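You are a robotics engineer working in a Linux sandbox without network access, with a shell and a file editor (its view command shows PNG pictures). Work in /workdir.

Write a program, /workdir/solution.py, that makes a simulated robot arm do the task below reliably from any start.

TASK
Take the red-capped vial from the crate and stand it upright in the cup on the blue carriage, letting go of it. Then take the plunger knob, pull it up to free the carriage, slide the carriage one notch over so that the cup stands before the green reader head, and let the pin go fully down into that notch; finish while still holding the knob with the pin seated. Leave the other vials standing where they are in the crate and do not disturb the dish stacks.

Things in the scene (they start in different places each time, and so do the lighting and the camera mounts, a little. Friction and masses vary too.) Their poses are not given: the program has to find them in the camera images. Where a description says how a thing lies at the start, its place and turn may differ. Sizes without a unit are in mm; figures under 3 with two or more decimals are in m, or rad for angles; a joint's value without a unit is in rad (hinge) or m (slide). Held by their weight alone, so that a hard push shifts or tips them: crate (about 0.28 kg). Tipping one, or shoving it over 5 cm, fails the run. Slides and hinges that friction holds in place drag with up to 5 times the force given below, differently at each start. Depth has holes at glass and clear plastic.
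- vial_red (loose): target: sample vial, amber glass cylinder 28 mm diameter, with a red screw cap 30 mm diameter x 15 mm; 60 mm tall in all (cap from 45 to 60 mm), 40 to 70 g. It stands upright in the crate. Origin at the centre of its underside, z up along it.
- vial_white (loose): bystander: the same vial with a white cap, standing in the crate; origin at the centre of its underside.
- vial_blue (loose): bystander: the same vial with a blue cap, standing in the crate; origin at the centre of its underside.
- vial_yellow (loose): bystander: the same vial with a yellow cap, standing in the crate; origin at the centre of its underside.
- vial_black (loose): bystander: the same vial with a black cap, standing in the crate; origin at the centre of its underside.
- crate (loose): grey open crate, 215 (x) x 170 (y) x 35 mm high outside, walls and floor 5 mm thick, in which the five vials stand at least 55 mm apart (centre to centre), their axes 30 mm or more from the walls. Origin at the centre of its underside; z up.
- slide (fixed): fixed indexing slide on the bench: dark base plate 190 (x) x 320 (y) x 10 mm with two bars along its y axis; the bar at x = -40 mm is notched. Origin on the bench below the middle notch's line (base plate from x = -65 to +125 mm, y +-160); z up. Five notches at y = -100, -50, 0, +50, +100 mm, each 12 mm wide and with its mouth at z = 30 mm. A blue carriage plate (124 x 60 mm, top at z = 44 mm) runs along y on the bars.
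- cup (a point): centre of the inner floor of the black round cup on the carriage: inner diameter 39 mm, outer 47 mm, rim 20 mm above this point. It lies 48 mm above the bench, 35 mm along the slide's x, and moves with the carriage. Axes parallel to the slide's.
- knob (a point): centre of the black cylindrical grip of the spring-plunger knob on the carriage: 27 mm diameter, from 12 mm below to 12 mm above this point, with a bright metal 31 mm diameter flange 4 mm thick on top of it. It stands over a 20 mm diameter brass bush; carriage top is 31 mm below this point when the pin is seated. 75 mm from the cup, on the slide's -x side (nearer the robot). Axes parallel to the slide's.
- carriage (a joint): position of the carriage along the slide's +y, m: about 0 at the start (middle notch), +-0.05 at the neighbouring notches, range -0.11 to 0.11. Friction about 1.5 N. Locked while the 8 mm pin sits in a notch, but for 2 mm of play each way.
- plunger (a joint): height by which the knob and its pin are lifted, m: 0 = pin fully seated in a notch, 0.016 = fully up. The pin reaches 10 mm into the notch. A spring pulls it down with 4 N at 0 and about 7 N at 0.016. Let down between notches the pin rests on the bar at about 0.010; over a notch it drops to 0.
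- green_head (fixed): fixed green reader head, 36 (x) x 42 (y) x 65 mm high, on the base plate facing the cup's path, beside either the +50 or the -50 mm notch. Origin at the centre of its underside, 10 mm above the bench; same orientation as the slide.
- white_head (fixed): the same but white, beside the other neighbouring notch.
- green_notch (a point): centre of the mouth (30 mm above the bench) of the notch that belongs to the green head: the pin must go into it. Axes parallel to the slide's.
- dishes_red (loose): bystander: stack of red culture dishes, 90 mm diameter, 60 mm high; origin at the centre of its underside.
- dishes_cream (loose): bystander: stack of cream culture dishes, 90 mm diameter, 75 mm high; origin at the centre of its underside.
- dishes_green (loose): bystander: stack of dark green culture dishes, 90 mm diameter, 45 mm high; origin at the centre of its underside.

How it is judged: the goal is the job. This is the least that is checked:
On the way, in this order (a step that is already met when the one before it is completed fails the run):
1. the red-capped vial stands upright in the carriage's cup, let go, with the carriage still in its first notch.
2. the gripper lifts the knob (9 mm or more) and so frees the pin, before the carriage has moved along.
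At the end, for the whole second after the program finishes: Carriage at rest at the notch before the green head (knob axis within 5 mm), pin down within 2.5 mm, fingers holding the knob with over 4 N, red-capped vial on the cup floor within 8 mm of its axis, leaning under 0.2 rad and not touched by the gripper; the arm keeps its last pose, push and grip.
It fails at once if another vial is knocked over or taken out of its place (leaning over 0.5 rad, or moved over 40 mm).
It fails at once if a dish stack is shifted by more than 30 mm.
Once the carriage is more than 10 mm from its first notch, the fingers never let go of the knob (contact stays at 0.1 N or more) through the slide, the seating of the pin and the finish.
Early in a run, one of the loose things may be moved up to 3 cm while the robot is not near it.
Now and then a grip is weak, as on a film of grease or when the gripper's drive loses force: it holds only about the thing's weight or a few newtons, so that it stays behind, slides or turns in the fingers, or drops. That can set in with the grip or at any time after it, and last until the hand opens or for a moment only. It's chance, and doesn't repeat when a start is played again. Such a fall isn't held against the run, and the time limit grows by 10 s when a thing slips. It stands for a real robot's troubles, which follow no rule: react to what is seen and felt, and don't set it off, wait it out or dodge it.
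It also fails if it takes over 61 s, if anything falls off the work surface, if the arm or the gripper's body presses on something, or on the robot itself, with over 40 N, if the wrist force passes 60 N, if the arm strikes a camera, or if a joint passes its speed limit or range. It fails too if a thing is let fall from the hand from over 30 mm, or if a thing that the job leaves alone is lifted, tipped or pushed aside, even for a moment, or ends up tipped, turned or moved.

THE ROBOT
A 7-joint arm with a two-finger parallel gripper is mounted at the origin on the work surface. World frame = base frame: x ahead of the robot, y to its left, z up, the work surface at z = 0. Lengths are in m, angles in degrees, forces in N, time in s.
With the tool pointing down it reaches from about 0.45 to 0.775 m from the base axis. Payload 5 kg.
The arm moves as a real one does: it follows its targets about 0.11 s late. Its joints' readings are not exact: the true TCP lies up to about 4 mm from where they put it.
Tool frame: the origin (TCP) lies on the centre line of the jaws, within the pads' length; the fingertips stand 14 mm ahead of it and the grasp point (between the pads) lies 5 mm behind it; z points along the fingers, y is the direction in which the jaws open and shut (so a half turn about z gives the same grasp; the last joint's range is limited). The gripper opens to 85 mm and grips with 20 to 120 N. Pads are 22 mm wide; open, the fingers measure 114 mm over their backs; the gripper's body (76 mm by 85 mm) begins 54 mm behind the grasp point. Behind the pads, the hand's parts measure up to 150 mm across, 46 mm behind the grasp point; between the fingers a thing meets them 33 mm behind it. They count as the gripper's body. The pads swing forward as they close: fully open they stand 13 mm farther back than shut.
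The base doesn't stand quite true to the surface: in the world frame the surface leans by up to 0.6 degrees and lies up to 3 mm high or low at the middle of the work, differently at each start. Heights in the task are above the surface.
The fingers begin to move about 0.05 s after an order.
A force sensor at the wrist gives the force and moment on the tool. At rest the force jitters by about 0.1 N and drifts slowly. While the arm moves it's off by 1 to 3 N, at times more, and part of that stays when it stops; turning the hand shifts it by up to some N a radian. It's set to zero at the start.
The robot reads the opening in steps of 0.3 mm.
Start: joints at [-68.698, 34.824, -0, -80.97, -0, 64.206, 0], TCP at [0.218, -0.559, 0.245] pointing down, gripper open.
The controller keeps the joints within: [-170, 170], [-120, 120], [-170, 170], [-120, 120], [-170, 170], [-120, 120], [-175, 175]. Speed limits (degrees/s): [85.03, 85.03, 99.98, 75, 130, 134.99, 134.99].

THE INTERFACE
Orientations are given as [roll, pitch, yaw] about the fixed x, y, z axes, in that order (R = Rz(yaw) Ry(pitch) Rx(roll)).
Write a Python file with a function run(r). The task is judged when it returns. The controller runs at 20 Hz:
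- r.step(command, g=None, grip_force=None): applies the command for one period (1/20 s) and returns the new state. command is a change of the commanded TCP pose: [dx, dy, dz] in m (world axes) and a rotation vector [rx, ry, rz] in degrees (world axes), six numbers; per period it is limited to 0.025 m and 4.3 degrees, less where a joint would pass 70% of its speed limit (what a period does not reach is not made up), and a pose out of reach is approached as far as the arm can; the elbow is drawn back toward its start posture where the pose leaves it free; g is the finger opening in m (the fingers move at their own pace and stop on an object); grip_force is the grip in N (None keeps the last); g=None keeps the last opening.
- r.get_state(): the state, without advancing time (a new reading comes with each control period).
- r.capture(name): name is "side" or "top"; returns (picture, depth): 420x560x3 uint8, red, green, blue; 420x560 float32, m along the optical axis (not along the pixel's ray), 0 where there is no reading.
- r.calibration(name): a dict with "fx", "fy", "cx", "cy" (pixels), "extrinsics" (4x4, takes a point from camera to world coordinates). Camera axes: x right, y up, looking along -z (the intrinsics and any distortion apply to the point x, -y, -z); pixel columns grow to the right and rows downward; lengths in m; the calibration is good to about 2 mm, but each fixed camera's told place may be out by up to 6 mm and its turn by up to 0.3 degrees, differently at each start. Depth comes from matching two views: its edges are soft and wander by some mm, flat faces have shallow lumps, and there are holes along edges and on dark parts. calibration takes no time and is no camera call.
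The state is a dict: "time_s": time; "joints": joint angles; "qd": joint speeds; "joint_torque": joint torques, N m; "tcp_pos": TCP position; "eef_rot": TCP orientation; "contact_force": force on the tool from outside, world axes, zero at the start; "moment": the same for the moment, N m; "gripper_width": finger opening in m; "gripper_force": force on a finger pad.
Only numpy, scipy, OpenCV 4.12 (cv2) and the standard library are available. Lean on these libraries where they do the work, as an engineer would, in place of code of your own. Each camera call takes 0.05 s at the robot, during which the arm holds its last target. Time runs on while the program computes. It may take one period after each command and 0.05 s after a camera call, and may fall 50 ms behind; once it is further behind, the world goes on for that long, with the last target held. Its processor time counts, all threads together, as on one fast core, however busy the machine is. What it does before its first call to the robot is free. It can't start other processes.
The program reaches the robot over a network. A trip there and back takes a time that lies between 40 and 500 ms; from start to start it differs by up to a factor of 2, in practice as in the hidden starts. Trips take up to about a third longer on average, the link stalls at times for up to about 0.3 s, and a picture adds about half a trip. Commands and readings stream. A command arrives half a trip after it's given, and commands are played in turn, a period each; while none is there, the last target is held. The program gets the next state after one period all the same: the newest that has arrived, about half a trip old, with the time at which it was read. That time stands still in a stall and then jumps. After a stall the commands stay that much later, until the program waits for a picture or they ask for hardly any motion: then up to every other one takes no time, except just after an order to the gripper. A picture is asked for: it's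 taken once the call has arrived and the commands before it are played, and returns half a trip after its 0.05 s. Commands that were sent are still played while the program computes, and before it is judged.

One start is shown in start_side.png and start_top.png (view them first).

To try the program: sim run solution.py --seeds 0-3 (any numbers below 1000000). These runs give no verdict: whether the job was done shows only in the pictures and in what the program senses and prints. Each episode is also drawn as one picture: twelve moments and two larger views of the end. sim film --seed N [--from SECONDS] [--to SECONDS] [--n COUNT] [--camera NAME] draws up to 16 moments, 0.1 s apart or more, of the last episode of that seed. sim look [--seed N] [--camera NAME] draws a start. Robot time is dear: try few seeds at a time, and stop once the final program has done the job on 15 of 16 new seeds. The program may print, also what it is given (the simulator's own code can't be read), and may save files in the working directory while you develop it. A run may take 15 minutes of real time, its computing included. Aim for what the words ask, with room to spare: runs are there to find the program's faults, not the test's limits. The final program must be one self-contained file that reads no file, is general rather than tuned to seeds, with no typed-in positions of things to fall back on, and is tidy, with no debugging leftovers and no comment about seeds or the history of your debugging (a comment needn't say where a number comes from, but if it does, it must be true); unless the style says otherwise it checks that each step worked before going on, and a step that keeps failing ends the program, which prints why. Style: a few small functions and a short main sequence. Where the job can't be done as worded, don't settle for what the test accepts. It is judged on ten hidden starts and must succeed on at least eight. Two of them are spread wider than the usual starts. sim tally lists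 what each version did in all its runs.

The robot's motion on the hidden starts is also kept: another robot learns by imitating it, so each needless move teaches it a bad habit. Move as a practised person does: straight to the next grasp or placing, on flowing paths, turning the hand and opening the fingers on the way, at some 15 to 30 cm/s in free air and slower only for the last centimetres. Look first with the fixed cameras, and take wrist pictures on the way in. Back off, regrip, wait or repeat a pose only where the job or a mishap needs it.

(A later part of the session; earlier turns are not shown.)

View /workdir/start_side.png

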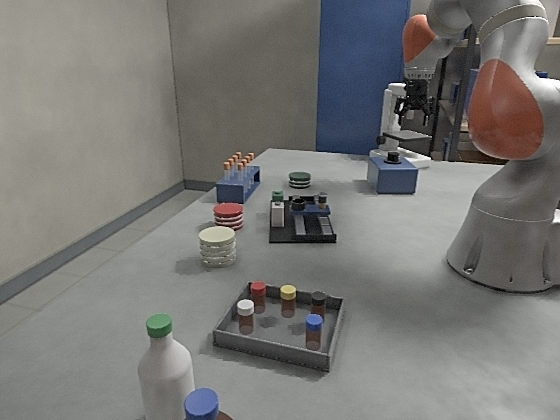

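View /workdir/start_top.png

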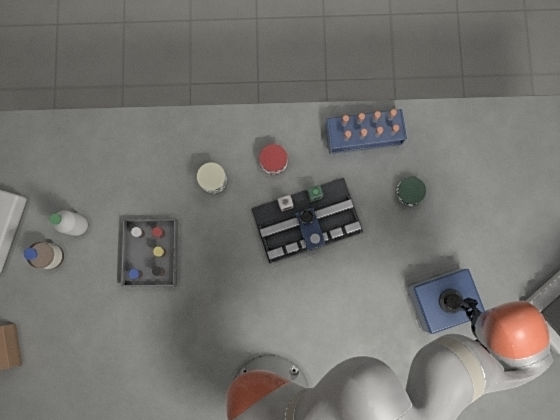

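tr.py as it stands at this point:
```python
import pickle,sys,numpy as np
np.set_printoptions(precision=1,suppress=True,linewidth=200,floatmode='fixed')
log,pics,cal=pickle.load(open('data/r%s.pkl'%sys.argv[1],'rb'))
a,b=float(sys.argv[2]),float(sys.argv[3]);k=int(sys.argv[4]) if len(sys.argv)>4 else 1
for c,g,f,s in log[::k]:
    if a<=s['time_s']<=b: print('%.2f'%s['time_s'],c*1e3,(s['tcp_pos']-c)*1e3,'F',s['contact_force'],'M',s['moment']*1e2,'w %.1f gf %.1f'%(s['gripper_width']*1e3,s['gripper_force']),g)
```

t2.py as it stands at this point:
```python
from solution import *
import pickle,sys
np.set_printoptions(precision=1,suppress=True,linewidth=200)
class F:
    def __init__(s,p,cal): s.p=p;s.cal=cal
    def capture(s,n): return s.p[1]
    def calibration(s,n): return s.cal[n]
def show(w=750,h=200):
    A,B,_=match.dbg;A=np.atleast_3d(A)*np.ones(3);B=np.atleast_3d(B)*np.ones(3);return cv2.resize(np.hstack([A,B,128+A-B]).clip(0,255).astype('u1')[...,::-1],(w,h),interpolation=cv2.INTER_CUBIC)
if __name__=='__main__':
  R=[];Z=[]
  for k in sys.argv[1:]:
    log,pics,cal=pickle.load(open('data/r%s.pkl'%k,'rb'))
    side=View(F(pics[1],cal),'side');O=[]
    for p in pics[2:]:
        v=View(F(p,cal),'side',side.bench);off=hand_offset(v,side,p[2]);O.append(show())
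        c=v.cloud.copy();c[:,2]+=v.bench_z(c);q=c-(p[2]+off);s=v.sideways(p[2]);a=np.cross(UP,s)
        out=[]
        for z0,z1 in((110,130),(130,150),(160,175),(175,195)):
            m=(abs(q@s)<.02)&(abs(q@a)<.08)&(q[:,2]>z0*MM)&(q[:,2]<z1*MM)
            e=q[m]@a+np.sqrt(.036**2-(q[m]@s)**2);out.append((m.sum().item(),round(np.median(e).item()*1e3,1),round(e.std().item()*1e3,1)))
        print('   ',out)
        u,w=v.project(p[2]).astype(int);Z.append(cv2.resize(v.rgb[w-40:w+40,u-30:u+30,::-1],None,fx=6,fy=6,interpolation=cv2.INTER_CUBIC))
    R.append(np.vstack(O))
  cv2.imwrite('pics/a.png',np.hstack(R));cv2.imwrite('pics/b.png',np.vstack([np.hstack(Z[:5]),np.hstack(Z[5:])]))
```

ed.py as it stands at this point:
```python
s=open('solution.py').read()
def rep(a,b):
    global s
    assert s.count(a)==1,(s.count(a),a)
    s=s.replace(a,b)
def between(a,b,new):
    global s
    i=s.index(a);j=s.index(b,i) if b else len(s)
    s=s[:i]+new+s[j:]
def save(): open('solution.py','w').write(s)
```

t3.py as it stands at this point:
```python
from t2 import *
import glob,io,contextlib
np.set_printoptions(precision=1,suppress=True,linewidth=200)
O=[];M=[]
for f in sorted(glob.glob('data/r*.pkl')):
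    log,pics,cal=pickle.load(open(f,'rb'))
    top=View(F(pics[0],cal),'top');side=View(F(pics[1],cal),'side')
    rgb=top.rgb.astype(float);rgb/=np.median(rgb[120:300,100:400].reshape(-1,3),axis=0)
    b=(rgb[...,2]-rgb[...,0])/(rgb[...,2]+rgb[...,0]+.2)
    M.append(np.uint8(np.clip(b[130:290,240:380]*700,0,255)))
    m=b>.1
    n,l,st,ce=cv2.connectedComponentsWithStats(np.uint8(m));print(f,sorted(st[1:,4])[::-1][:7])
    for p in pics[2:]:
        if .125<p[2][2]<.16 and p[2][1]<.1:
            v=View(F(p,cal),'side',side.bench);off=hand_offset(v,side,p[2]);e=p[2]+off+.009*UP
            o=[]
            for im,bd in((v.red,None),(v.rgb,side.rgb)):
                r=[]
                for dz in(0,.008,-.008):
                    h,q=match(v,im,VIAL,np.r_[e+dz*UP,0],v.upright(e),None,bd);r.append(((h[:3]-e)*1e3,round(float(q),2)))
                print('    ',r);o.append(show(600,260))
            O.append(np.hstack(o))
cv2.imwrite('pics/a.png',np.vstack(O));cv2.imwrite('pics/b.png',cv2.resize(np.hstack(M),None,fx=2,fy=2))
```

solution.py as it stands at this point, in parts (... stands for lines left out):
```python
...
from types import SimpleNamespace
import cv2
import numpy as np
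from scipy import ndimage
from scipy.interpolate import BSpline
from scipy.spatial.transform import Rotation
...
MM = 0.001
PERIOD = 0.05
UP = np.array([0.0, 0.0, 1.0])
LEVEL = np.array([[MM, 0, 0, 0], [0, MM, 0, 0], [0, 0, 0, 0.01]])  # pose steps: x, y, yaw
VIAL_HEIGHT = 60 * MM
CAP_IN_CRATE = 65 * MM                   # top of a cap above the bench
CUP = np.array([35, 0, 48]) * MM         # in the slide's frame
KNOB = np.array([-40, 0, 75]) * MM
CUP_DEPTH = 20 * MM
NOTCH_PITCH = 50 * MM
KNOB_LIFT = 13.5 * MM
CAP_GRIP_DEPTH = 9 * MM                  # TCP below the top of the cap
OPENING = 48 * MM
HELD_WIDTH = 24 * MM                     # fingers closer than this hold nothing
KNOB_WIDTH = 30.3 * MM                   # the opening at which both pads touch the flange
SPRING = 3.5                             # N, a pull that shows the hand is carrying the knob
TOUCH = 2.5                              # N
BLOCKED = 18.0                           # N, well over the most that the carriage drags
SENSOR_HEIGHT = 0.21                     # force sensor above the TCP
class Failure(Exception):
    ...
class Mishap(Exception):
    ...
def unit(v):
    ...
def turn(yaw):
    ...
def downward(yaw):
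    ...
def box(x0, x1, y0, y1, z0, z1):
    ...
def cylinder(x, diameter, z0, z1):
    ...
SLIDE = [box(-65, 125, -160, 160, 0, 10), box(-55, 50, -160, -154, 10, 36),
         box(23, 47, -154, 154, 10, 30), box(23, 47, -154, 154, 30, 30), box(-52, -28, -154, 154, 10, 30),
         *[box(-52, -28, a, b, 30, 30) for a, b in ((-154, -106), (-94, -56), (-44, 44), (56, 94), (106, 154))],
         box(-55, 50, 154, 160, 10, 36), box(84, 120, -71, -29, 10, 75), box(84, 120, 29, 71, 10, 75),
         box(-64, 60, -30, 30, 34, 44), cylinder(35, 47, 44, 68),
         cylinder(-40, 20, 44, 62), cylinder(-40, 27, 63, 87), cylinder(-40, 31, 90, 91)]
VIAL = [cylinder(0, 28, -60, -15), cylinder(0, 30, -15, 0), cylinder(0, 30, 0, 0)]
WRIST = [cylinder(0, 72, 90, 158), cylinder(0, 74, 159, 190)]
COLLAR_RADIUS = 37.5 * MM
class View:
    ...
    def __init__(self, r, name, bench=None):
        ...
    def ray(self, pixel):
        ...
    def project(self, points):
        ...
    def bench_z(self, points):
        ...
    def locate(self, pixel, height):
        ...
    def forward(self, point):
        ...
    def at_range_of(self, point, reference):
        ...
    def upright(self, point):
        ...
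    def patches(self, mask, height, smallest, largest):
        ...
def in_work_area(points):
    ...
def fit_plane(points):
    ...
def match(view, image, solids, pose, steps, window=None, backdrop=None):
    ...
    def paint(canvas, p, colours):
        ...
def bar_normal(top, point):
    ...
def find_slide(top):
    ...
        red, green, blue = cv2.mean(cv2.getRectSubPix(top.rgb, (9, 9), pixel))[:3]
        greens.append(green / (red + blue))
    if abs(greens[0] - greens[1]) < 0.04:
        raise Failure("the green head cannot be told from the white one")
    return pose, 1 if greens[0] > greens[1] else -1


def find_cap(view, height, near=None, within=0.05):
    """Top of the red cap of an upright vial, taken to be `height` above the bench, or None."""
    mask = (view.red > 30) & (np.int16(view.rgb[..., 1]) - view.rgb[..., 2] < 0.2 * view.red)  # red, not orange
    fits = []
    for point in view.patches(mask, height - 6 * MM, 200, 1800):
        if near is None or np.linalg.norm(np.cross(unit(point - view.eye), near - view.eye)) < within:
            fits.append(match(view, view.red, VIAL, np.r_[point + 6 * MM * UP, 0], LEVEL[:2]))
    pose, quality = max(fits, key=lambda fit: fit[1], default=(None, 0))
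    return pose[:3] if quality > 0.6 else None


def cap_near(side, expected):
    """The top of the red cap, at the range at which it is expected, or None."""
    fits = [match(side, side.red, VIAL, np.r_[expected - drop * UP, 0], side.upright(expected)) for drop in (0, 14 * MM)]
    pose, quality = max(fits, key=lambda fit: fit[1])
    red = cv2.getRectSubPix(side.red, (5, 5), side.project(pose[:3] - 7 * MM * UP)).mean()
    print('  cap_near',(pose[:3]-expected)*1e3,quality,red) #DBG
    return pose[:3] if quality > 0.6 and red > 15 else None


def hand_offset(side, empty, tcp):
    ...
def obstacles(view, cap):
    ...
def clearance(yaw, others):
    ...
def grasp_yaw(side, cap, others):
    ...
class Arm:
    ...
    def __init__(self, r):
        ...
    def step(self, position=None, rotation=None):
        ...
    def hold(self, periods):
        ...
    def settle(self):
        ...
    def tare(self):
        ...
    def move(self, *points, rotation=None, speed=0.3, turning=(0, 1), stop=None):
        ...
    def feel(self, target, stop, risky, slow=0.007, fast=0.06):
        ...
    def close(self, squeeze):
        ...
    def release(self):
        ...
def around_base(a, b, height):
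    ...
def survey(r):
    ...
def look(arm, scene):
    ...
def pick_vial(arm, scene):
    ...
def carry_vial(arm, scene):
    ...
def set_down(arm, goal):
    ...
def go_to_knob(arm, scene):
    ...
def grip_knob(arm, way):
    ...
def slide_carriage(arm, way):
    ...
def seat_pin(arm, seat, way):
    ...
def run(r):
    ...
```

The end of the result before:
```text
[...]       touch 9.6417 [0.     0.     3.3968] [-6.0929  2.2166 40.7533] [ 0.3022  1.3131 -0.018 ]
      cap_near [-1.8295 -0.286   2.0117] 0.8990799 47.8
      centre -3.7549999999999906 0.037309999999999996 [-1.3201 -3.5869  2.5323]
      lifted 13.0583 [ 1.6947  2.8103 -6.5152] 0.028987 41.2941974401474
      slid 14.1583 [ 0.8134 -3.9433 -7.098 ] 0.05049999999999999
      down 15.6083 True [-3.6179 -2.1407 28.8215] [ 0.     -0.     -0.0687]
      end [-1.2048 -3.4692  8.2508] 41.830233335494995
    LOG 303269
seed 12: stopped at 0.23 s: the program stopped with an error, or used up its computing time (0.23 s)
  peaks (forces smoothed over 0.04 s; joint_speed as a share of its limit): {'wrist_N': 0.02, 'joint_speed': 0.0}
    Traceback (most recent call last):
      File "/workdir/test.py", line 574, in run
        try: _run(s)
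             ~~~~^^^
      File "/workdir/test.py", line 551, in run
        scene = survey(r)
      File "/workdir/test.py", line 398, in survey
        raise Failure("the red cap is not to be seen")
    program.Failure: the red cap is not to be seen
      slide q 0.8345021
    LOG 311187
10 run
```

```bash
cd /workdir; python3 tr.py 353076 12 14; cat > t4.py <<'E'
from t2 import *
import glob,io,contextlib
np.set_printoptions(precision=1,suppress=True,linewidth=200)
O=[]
for k in '353076 341424 352291 303269 313557 314847'.split():
    log,pics,cal=pickle.load(open('data/r%s.pkl'%k,'rb'))
    top=View(F(pics[0],cal),'top');side=View(F(pics[1],cal),'side')
    top.bench[2] -= top.bench_z(np.median(top.cloud[::50], axis=0))
    s,g=find_slide(top);ct=find_cap(top,.065);cs=find_cap(side,.065,ct)
    p0=s+np.r_[cs-ct,0];o=[]
    for w in(None,box(-64, 120, -50, 50, 30, 80)):
        p,q=match(side,side.rgb,SLIDE,p0,side.upright(s[:3]),w);print(k,(p-p0)*1e3,q,match.dbg[2]);o.append(show(1000,230))
    O.append(np.hstack(o))
cv2.imwrite('pics/a.png',np.vstack(O))
log,pics,cal=pickle.load(open('data/r311187.pkl','rb'))
cv2.imwrite('pics/b.png',cv2.resize(np.hstack([p[1][0][100:400,100:400,::-1] for p in pics]),None,fx=3,fy=3))
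E
python3 t4.py
```

View /workdir/pics/a.png

View /workdir/pics/b.png

```text
12.02 [ 468.9 -159.2   75.8] [ 1.0 -0.2 17.1] F [-2.2 -0.8  0.3] M [-1.8  5.3 -2.8] w 47.9 gf 0.0 0.048
12.06 [ 468.8 -159.2   72.3] [ 0.7 -0.1 15.6] F [-2.6 -0.7  0.1] M [-1.9  6.2 -2.8] w 47.9 gf 0.0 0.048
12.12 [ 468.8 -159.2   69.9] [ 0.3 -0.1 11.4] F [-1.9 -0.4 -0.2] M [-0.9  5.6 -3.7] w 47.9 gf 0.0 0.048
12.16 [ 468.8 -159.2   68.7] [0.1 0.0 8.8] F [-1.6  0.0 -0.4] M [-1.0  4.8 -3.2] w 47.9 gf 0.0 0.048
12.21 [ 468.8 -159.2   68.2] [0.0 0.0 5.6] F [-1.7 -0.1 -0.5] M [-0.9  5.4 -3.4] w 47.9 gf 0.0 0.048
12.26 [ 468.8 -159.2   68.1] [-0.0 -0.0  2.9] F [-1.8 -0.5 -0.6] M [-1.0  4.6 -3.6] w 47.9 gf 0.0 0.048
12.32 [ 468.8 -159.2   68.1] [0.0 0.0 1.1] F [-1.4 -0.3 -0.5] M [-1.4  5.5 -3.1] w 47.9 gf 0.0 0.048
12.37 [ 468.8 -159.2   68.1] [-0.0  0.1  0.4] F [-1.5 -0.5 -0.1] M [-2.0  5.2 -3.3] w 47.9 gf 0.0 0.048
12.55 [ 468.8 -159.2   68.1] [ 0.1 -0.0  0.0] F [-1.6 -0.3  0.3] M [-2.0  4.9 -3.4] w 47.9 gf 0.0 0.043928999999999996
12.60 [ 468.8 -159.2   68.1] [ 0.0 -0.0 -0.0] F [-1.7 -0.3  0.2] M [-1.2  5.3 -3.1] w 47.9 gf 0.0 0.042428999999999994
12.66 [ 468.8 -159.2   68.1] [ 0.0 -0.0 -0.0] F [-1.6 -0.4  0.3] M [-1.9  5.1 -3.7] w 44.5 gf 0.0 0.04092899999999999
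12.71 [ 468.8 -159.2   68.1] [ 0.0  0.0 -0.0] F [-1.6 -0.3  0.2] M [-2.2  5.2 -3.1] w 42.5 gf 0.0 0.03942899999999999
12.76 [ 468.8 -159.2   68.1] [ 0.0 -0.0 -0.0] F [-1.7  0.3  0.7] M [12.6  3.9 -4.0] w 41.0 gf 0.4 0.03792899999999999
12.81 [ 469.2 -153.6   68.1] [-0.3 -5.4  0.0] F [-1.7  5.8  3.8] M [112.3   2.8  -3.5] w 39.6 gf 2.9 0.03642899999999999
12.86 [ 469.2 -153.6   68.1] [-0.3 -5.3  0.1] F [-2.0  3.5  5.6] M [95.1 10.4 -3.5] w 38.2 gf 2.6 0.03492899999999999
12.90 [ 469.2 -153.6   68.1] [-0.2 -4.2  0.1] F [-2.0 -0.4  1.5] M [14.3  5.4 -4.0] w 36.7 gf 0.6 0.033428999999999987
12.95 [ 469.2 -153.6   68.1] [-0.1 -1.8  0.0] F [-1.5  0.8  0.2] M [ 5.1  4.6 -3.4] w 35.0 gf 0.0 0.031928999999999985
13.01 [ 469.2 -153.6   68.1] [ 0.0 -0.5 -0.0] F [-1.8  0.2 -0.1] M [ 1.9  4.9 -3.4] w 33.6 gf 0.0 0.030428999999999984
13.06 [ 469.2 -153.6   68.1] [ 0.0 -0.2  0.0] F [-1.9 -4.3  0.8] M [-75.9  11.0  -3.1] w 32.1 gf 2.1 0.028928999999999983
13.10 [ 469.2 -153.6   68.1] [ 0.0 -0.4  0.1] F [-2.2 -5.7  2.1] M [-96.4  15.6  -2.6] w 30.7 gf 2.5 0.02742899999999998
13.16 [ 469.2 -153.6   68.1] [ 0.1 -0.4  0.1] F [-1.1 -2.2 -3.2] M [41.0 -0.1 -3.9] w 29.3 gf 9.2 0.02592899999999998
13.21 [ 469.2 -153.6   68.1] [ 0.0 -0.2 -0.0] F [-1.1 -6.2 -5.0] M [-113.9   -2.4   -1.4] w 27.6 gf 7.5 0.02442899999999998
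13.25 [ 469.2 -153.6   68.1] [-0.0 -0.3 -0.1] F [-1.0 -4.8 -4.9] M [-98.6  -5.7  -1.6] w 27.0 gf 21.1 0.0
13.30 [ 469.2 -153.6   68.2] [-0.0 -0.3 -0.1] F [-1.0 -5.6 -4.8] M [-116.4   -4.4   -0.9] w 26.4 gf 43.5 0.0
13.35 [ 469.2 -153.6   68.6] [-0.0 -0.3 -0.5] F [-1.1 -5.6 -4.7] M [-114.9   -4.5   -1.5] w 26.4 gf 43.5 0.0
13.41 [ 469.2 -153.6   69.7] [-0.0 -0.4 -1.6] F [-1.0 -5.7 -4.7] M [-115.8   -5.5   -1.9] w 26.4 gf 43.5 0.0
13.46 [ 469.2 -153.6   71.4] [-0.1 -0.3 -3.2] F [-1.0 -5.6 -5.2] M [-117.1   -4.7   -1.1] w 26.4 gf 43.5 0.0
13.50 [ 469.2 -153.6   73.7] [-0.1 -0.3 -5.0] F [-1.1 -5.5 -5.3] M [-117.6   -6.3   -1.5] w 26.4 gf 43.5 0.0
13.55 [ 469.2 -153.6   76.1] [-0.0 -0.3 -6.6] F [-0.9 -5.5 -5.7] M [-119.1  -10.0   -1.2] w 26.4 gf 43.5 0.0
13.60 [ 469.2 -153.6   78.4] [-0.0 -0.3 -7.3] F [-0.6 -5.3 -6.0] M [-118.7  -12.4   -1.9] w 26.4 gf 43.6 0.0
13.65 [ 469.2 -153.6   80.1] [-0.0 -0.3 -7.0] F [-0.5 -5.6 -6.3] M [-116.9  -14.1   -1.8] w 26.4 gf 43.6 0.0
13.70 [ 469.2 -153.6   81.2] [-0.0 -0.3 -5.8] F [-0.8 -5.7 -6.5] M [-116.3  -13.1   -2.1] w 26.4 gf 43.6 0.0
13.75 [ 469.2 -153.6   81.6] [-0.0 -0.4 -4.1] F [-0.2 -5.5 -6.2] M [-112.6  -12.9   -2.2] w 26.4 gf 43.6 0.0
13.80 [ 469.2 -153.6   81.6] [ 0.0 -0.3 -2.4] F [-0.5 -5.6 -6.3] M [-112.0  -11.5   -2.1] w 26.4 gf 43.6 0.0
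13.86 [ 469.2 -153.6   81.6] [ 0.1 -0.3 -1.0] F [-0.5 -5.6 -6.5] M [-112.6  -12.1   -2.2] w 26.4 gf 43.6 0.0
13.90 [ 469.2 -153.6   81.6] [ 0.0 -0.3 -0.5] F [-0.7 -5.5 -6.8] M [-113.6  -14.0   -2.0] w 26.4 gf 43.6 0.0
13.96 [ 469.3 -152.8   81.6] [-0.0 -1.1 -0.2] F [-0.4 -5.6 -7.5] M [-115.4  -18.3   -2.8] w 26.4 gf 43.6 0.0
  slide q 0.85828614
353076 [-1.8 -0.4 -2.3  0. ] 0.6415961 3
353076 [-1.8 -0.4 -3.   0. ] 0.6441489 3
  slide q 0.91918325
341424 [ 0.2  0.  -2.2  0. ] 0.7654021 4
341424 [ 0.1  0.  -3.3  0. ] 0.71548533 6
  slide q 0.8652455
352291 [2.5 0.5 0.8 0. ] 0.8156122 4
352291 [ 2.8  0.5 -0.   0. ] 0.80912435 5
  slide q 0.8079196
303269 [2.3 0.3 0.1 0. ] 0.56911474 5
303269 [-0.  -0.  -1.3  0. ] 0.50866014 7
  slide q 0.8795156
313557 [1.9 0.6 0.4 0. ] 0.51112187 3
313557 [ 2.9  0.9 -1.8  0. ] 0.71288264 3
  slide q 0.8259878
314847 [ 3.3  0.7 -0.9  0. ] 0.6224108 2
314847 [ 3.8  0.8 -0.6  0. ] 0.69006705 3
```

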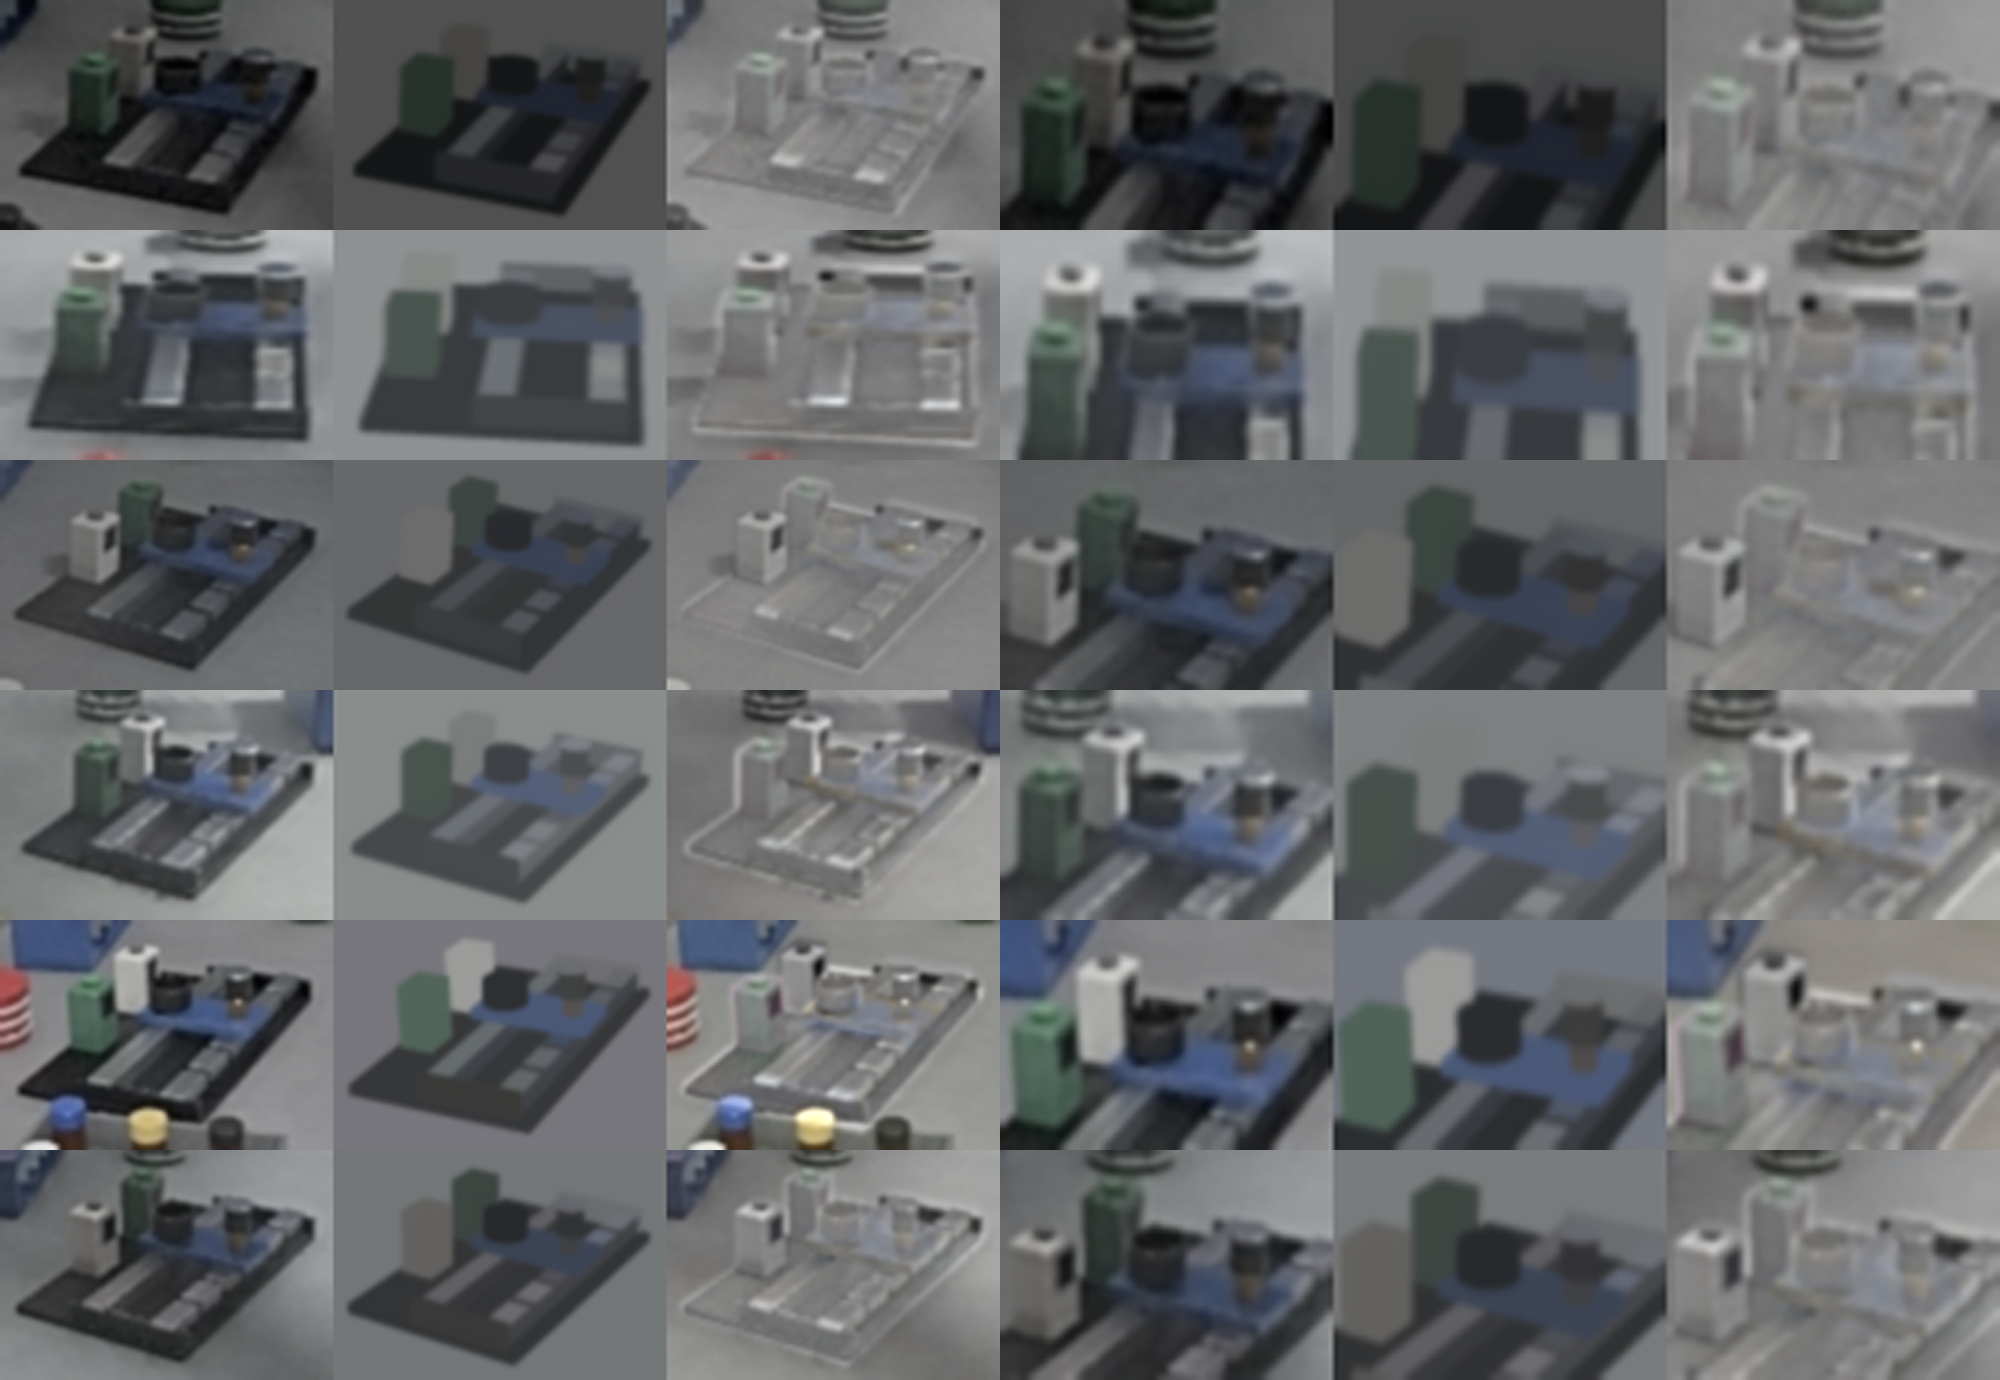

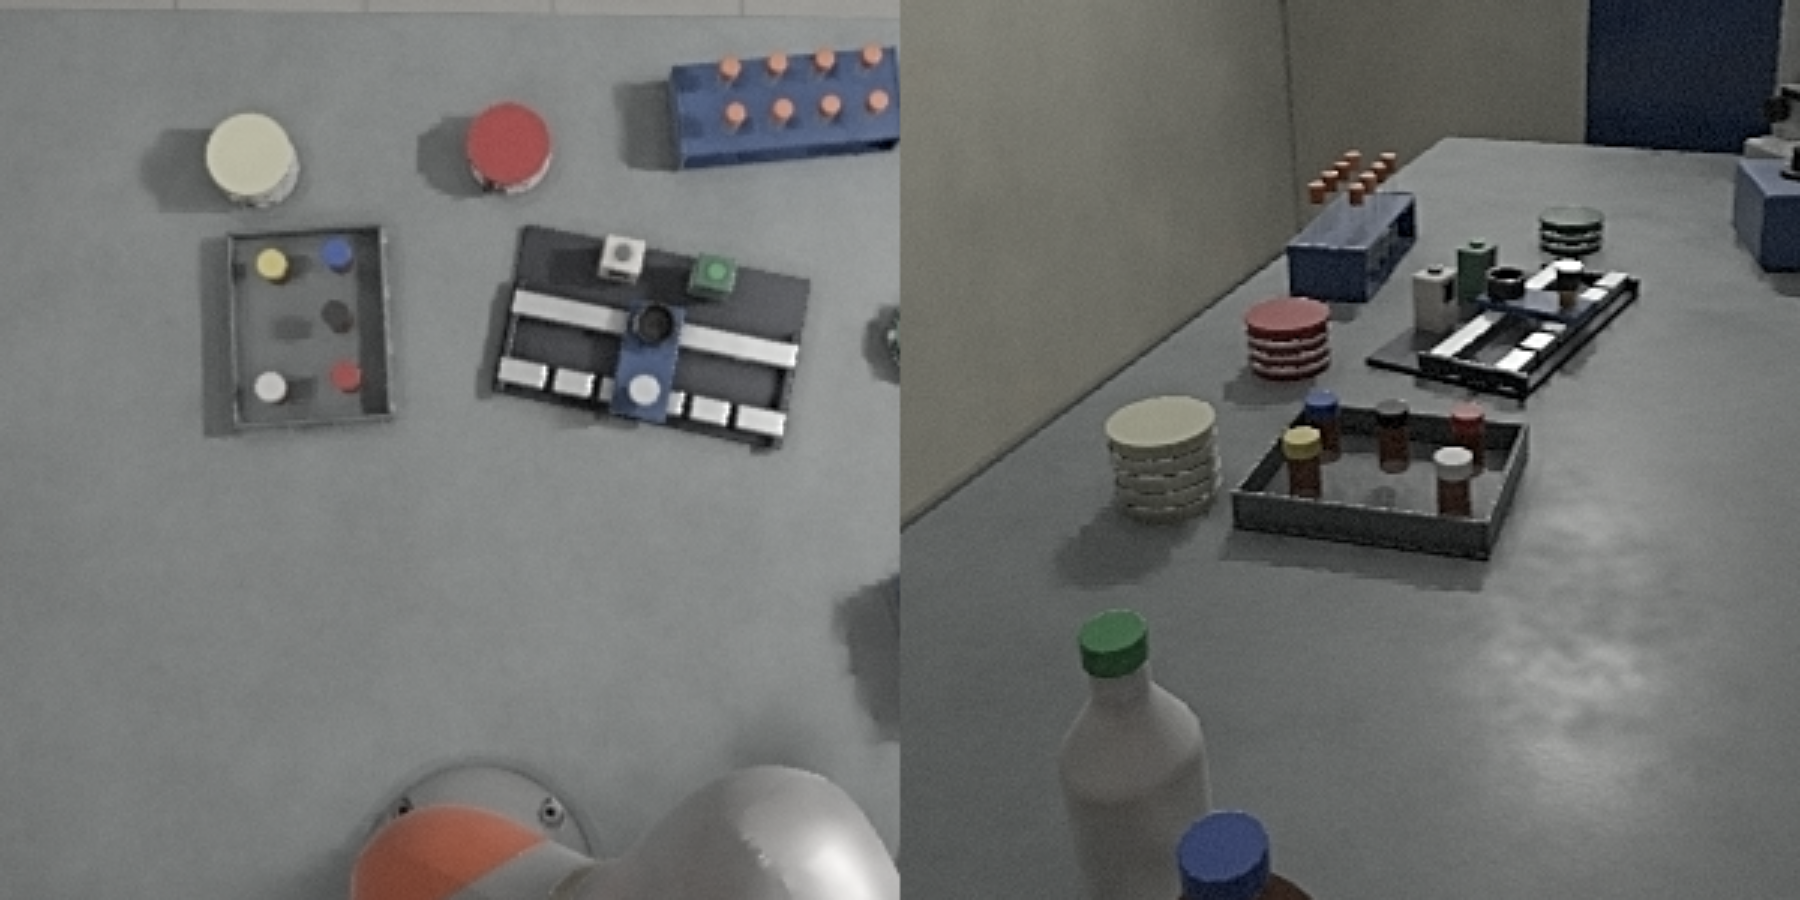

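```bash
cd /workdir; python3 - <<'E'
from ed import *
between("def find_cap","def cap_near",'''def find_cap(view, height, near=None):
    """Top of the red cap of an upright vial, taken to be `height` above the bench, or None."""
    not_orange = np.int16(view.rgb[..., 1]) - view.rgb[..., 2] < 0.2 * view.red + 2
    for level in (45, 32, 22, 15):
        points = [p for p in view.patches(not_orange & (view.red > level), height - 6 * MM, 200, 1800)
                  if near is None or np.linalg.norm((p - near)[:2]) < 0.055]
        fits = [match(view, view.red, VIAL, np.r_[p + 6 * MM * UP, 0], LEVEL[:2]) for p in points]
        pose, quality = max(fits, key=lambda fit: fit[1], default=(None, 0))
        if quality > 0.7:
            return pose[:3]
    return None


''')
save()
E
cat > t5.py <<'E'
from t2 import *
import glob,io,contextlib
def model(ez=30,ex0=-55,ex1=50,ey=160,hx=102,c0=-64,zc=34,bz=10,hz=75,bt=62,fz=87,ci=39,pz=0):
    both=lambda x0,x1,y0,y1,z0,z1:[box(x0,x1,y0,y1,z0,z1),box(x0,x1,y0,y1,z1,z1)]
    S=both(-65,125,-160,160,pz,10)+[box(ex0,ex1,-ey,-154,10,ez)]+both(23,47,-154,154,bz,30)+[box(-52,-28,-154,154,bz,30)]
    S+=[box(-52,-28,a,b,30,30) for a,b in ((-154, -106), (-94, -56), (-44, 44), (56, 94), (106, 154))]+[box(ex0,ex1,154,ey,10,ez)]
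    S+=both(hx-18,hx+18,-71,-29,10,hz)+both(hx-18,hx+18,29,71,10,hz)+both(c0,c0+124,-30,30,zc,44)
    S+=[cylinder(35,47,44,68),cylinder(35,ci,68,68),cylinder(-40,20,44,bt),cylinder(-40,27,63,fz),cylinder(-40,31,87,91),cylinder(-40,31,91,91)]
    return S
D=[]
for f in sorted(glob.glob('data/r*.pkl')):
    log,pics,cal=pickle.load(open(f,'rb'))
    top=View(F(pics[0],cal),'top');side=View(F(pics[1],cal),'side');lv=top.bench_z(np.median(top.cloud[::50], axis=0))
    top.bench[2] -= lv
    with contextlib.redirect_stdout(io.StringIO()): s,g=find_slide(top)
    ct=find_cap(top,.065);cs=find_cap(side,.065,ct)
    p0=s+np.r_[cs-ct,0];p0[2]=side.bench_z(p0)
    D.append(dict(f=f,log=log,pics=pics,cal=cal,top=top,side=side,s=s,g=g,ct=ct,cs=cs,p0=p0,lv=lv))
if __name__=='__main__':
  base=dict(ez=30,ex0=-55,ex1=50,ey=160,hx=102,c0=-64,zc=34,bz=10,hz=75,bt=62,ci=39)
  sc=lambda b:(np.mean([match(d['side'],d['side'].rgb,model(**b),d['p0'],d['side'].upright(d['s'][:3]))[1] for d in D]),np.mean([match(d['top'],d['top'].rgb,model(**b),d['s'],LEVEL)[1] for d in D[::2]]))
  print(np.mean([match(d['side'],d['side'].rgb,SLIDE,d['p0'],d['side'].upright(d['s'][:3]))[1] for d in D]))
  for k in base:
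    print(k,[(base[k]+e,*[int(x*1e4) for x in sc({**base,k:base[k]+e})]) for e in(-6,-3,0,3,6)],flush=True)
E
python3 t5.py
```

```text
0.67244565
ez [(24, 7213, 8650), (27, 7164, 8656), (30, 7077, 8658), (33, 6970, 8663), (36, 6880, 8668)]
ex0 [(-61, 7096, 8659), (-58, 7090, 8659), (-55, 7077, 8658), (-52, 7067, 8657), (-49, 7058, 8655)]
ex1 [(44, 7079, 8657), (47, 7075, 8659), (50, 7077, 8658), (53, 7081, 8660), (56, 7083, 8661)]
ey [(154, 7105, 8619), (157, 7093, 8629), (160, 7077, 8658), (163, 7067, 8680), (166, 7059, 8686)]
hx [(96, 7017, 8614), (99, 7080, 8658), (102, 7077, 8658), (105, 7008, 8638), (108, 6894, 8614)]
c0 [(-70, 7067, 8667), (-67, 7075, 8657), (-64, 7077, 8658), (-61, 7073, 8655), (-58, 7057, 8642)]
zc [(28, 7063, 8657), (31, 7080, 8658), (34, 7077, 8658), (37, 7067, 8658), (40, 7041, 8658)]
bz [(4, 7069, 8658), (7, 7068, 8658), (10, 7077, 8658), (13, 7088, 8659), (16, 7099, 8662)]
hz [(69, 7184, 8662), (72, 7156, 8660), (75, 7077, 8658), (78, 7012, 8657), (81, 6955, 8653)]
bt [(56, 7078, 8658), (59, 7077, 8658), (62, 7077, 8658), (65, 7078, 8658), (68, 7077, 8658)]
ci [(33, 7076, 8657), (36, 7076, 8658), (39, 7077, 8658), (42, 7076, 8659), (45, 7078, 8658)]
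```

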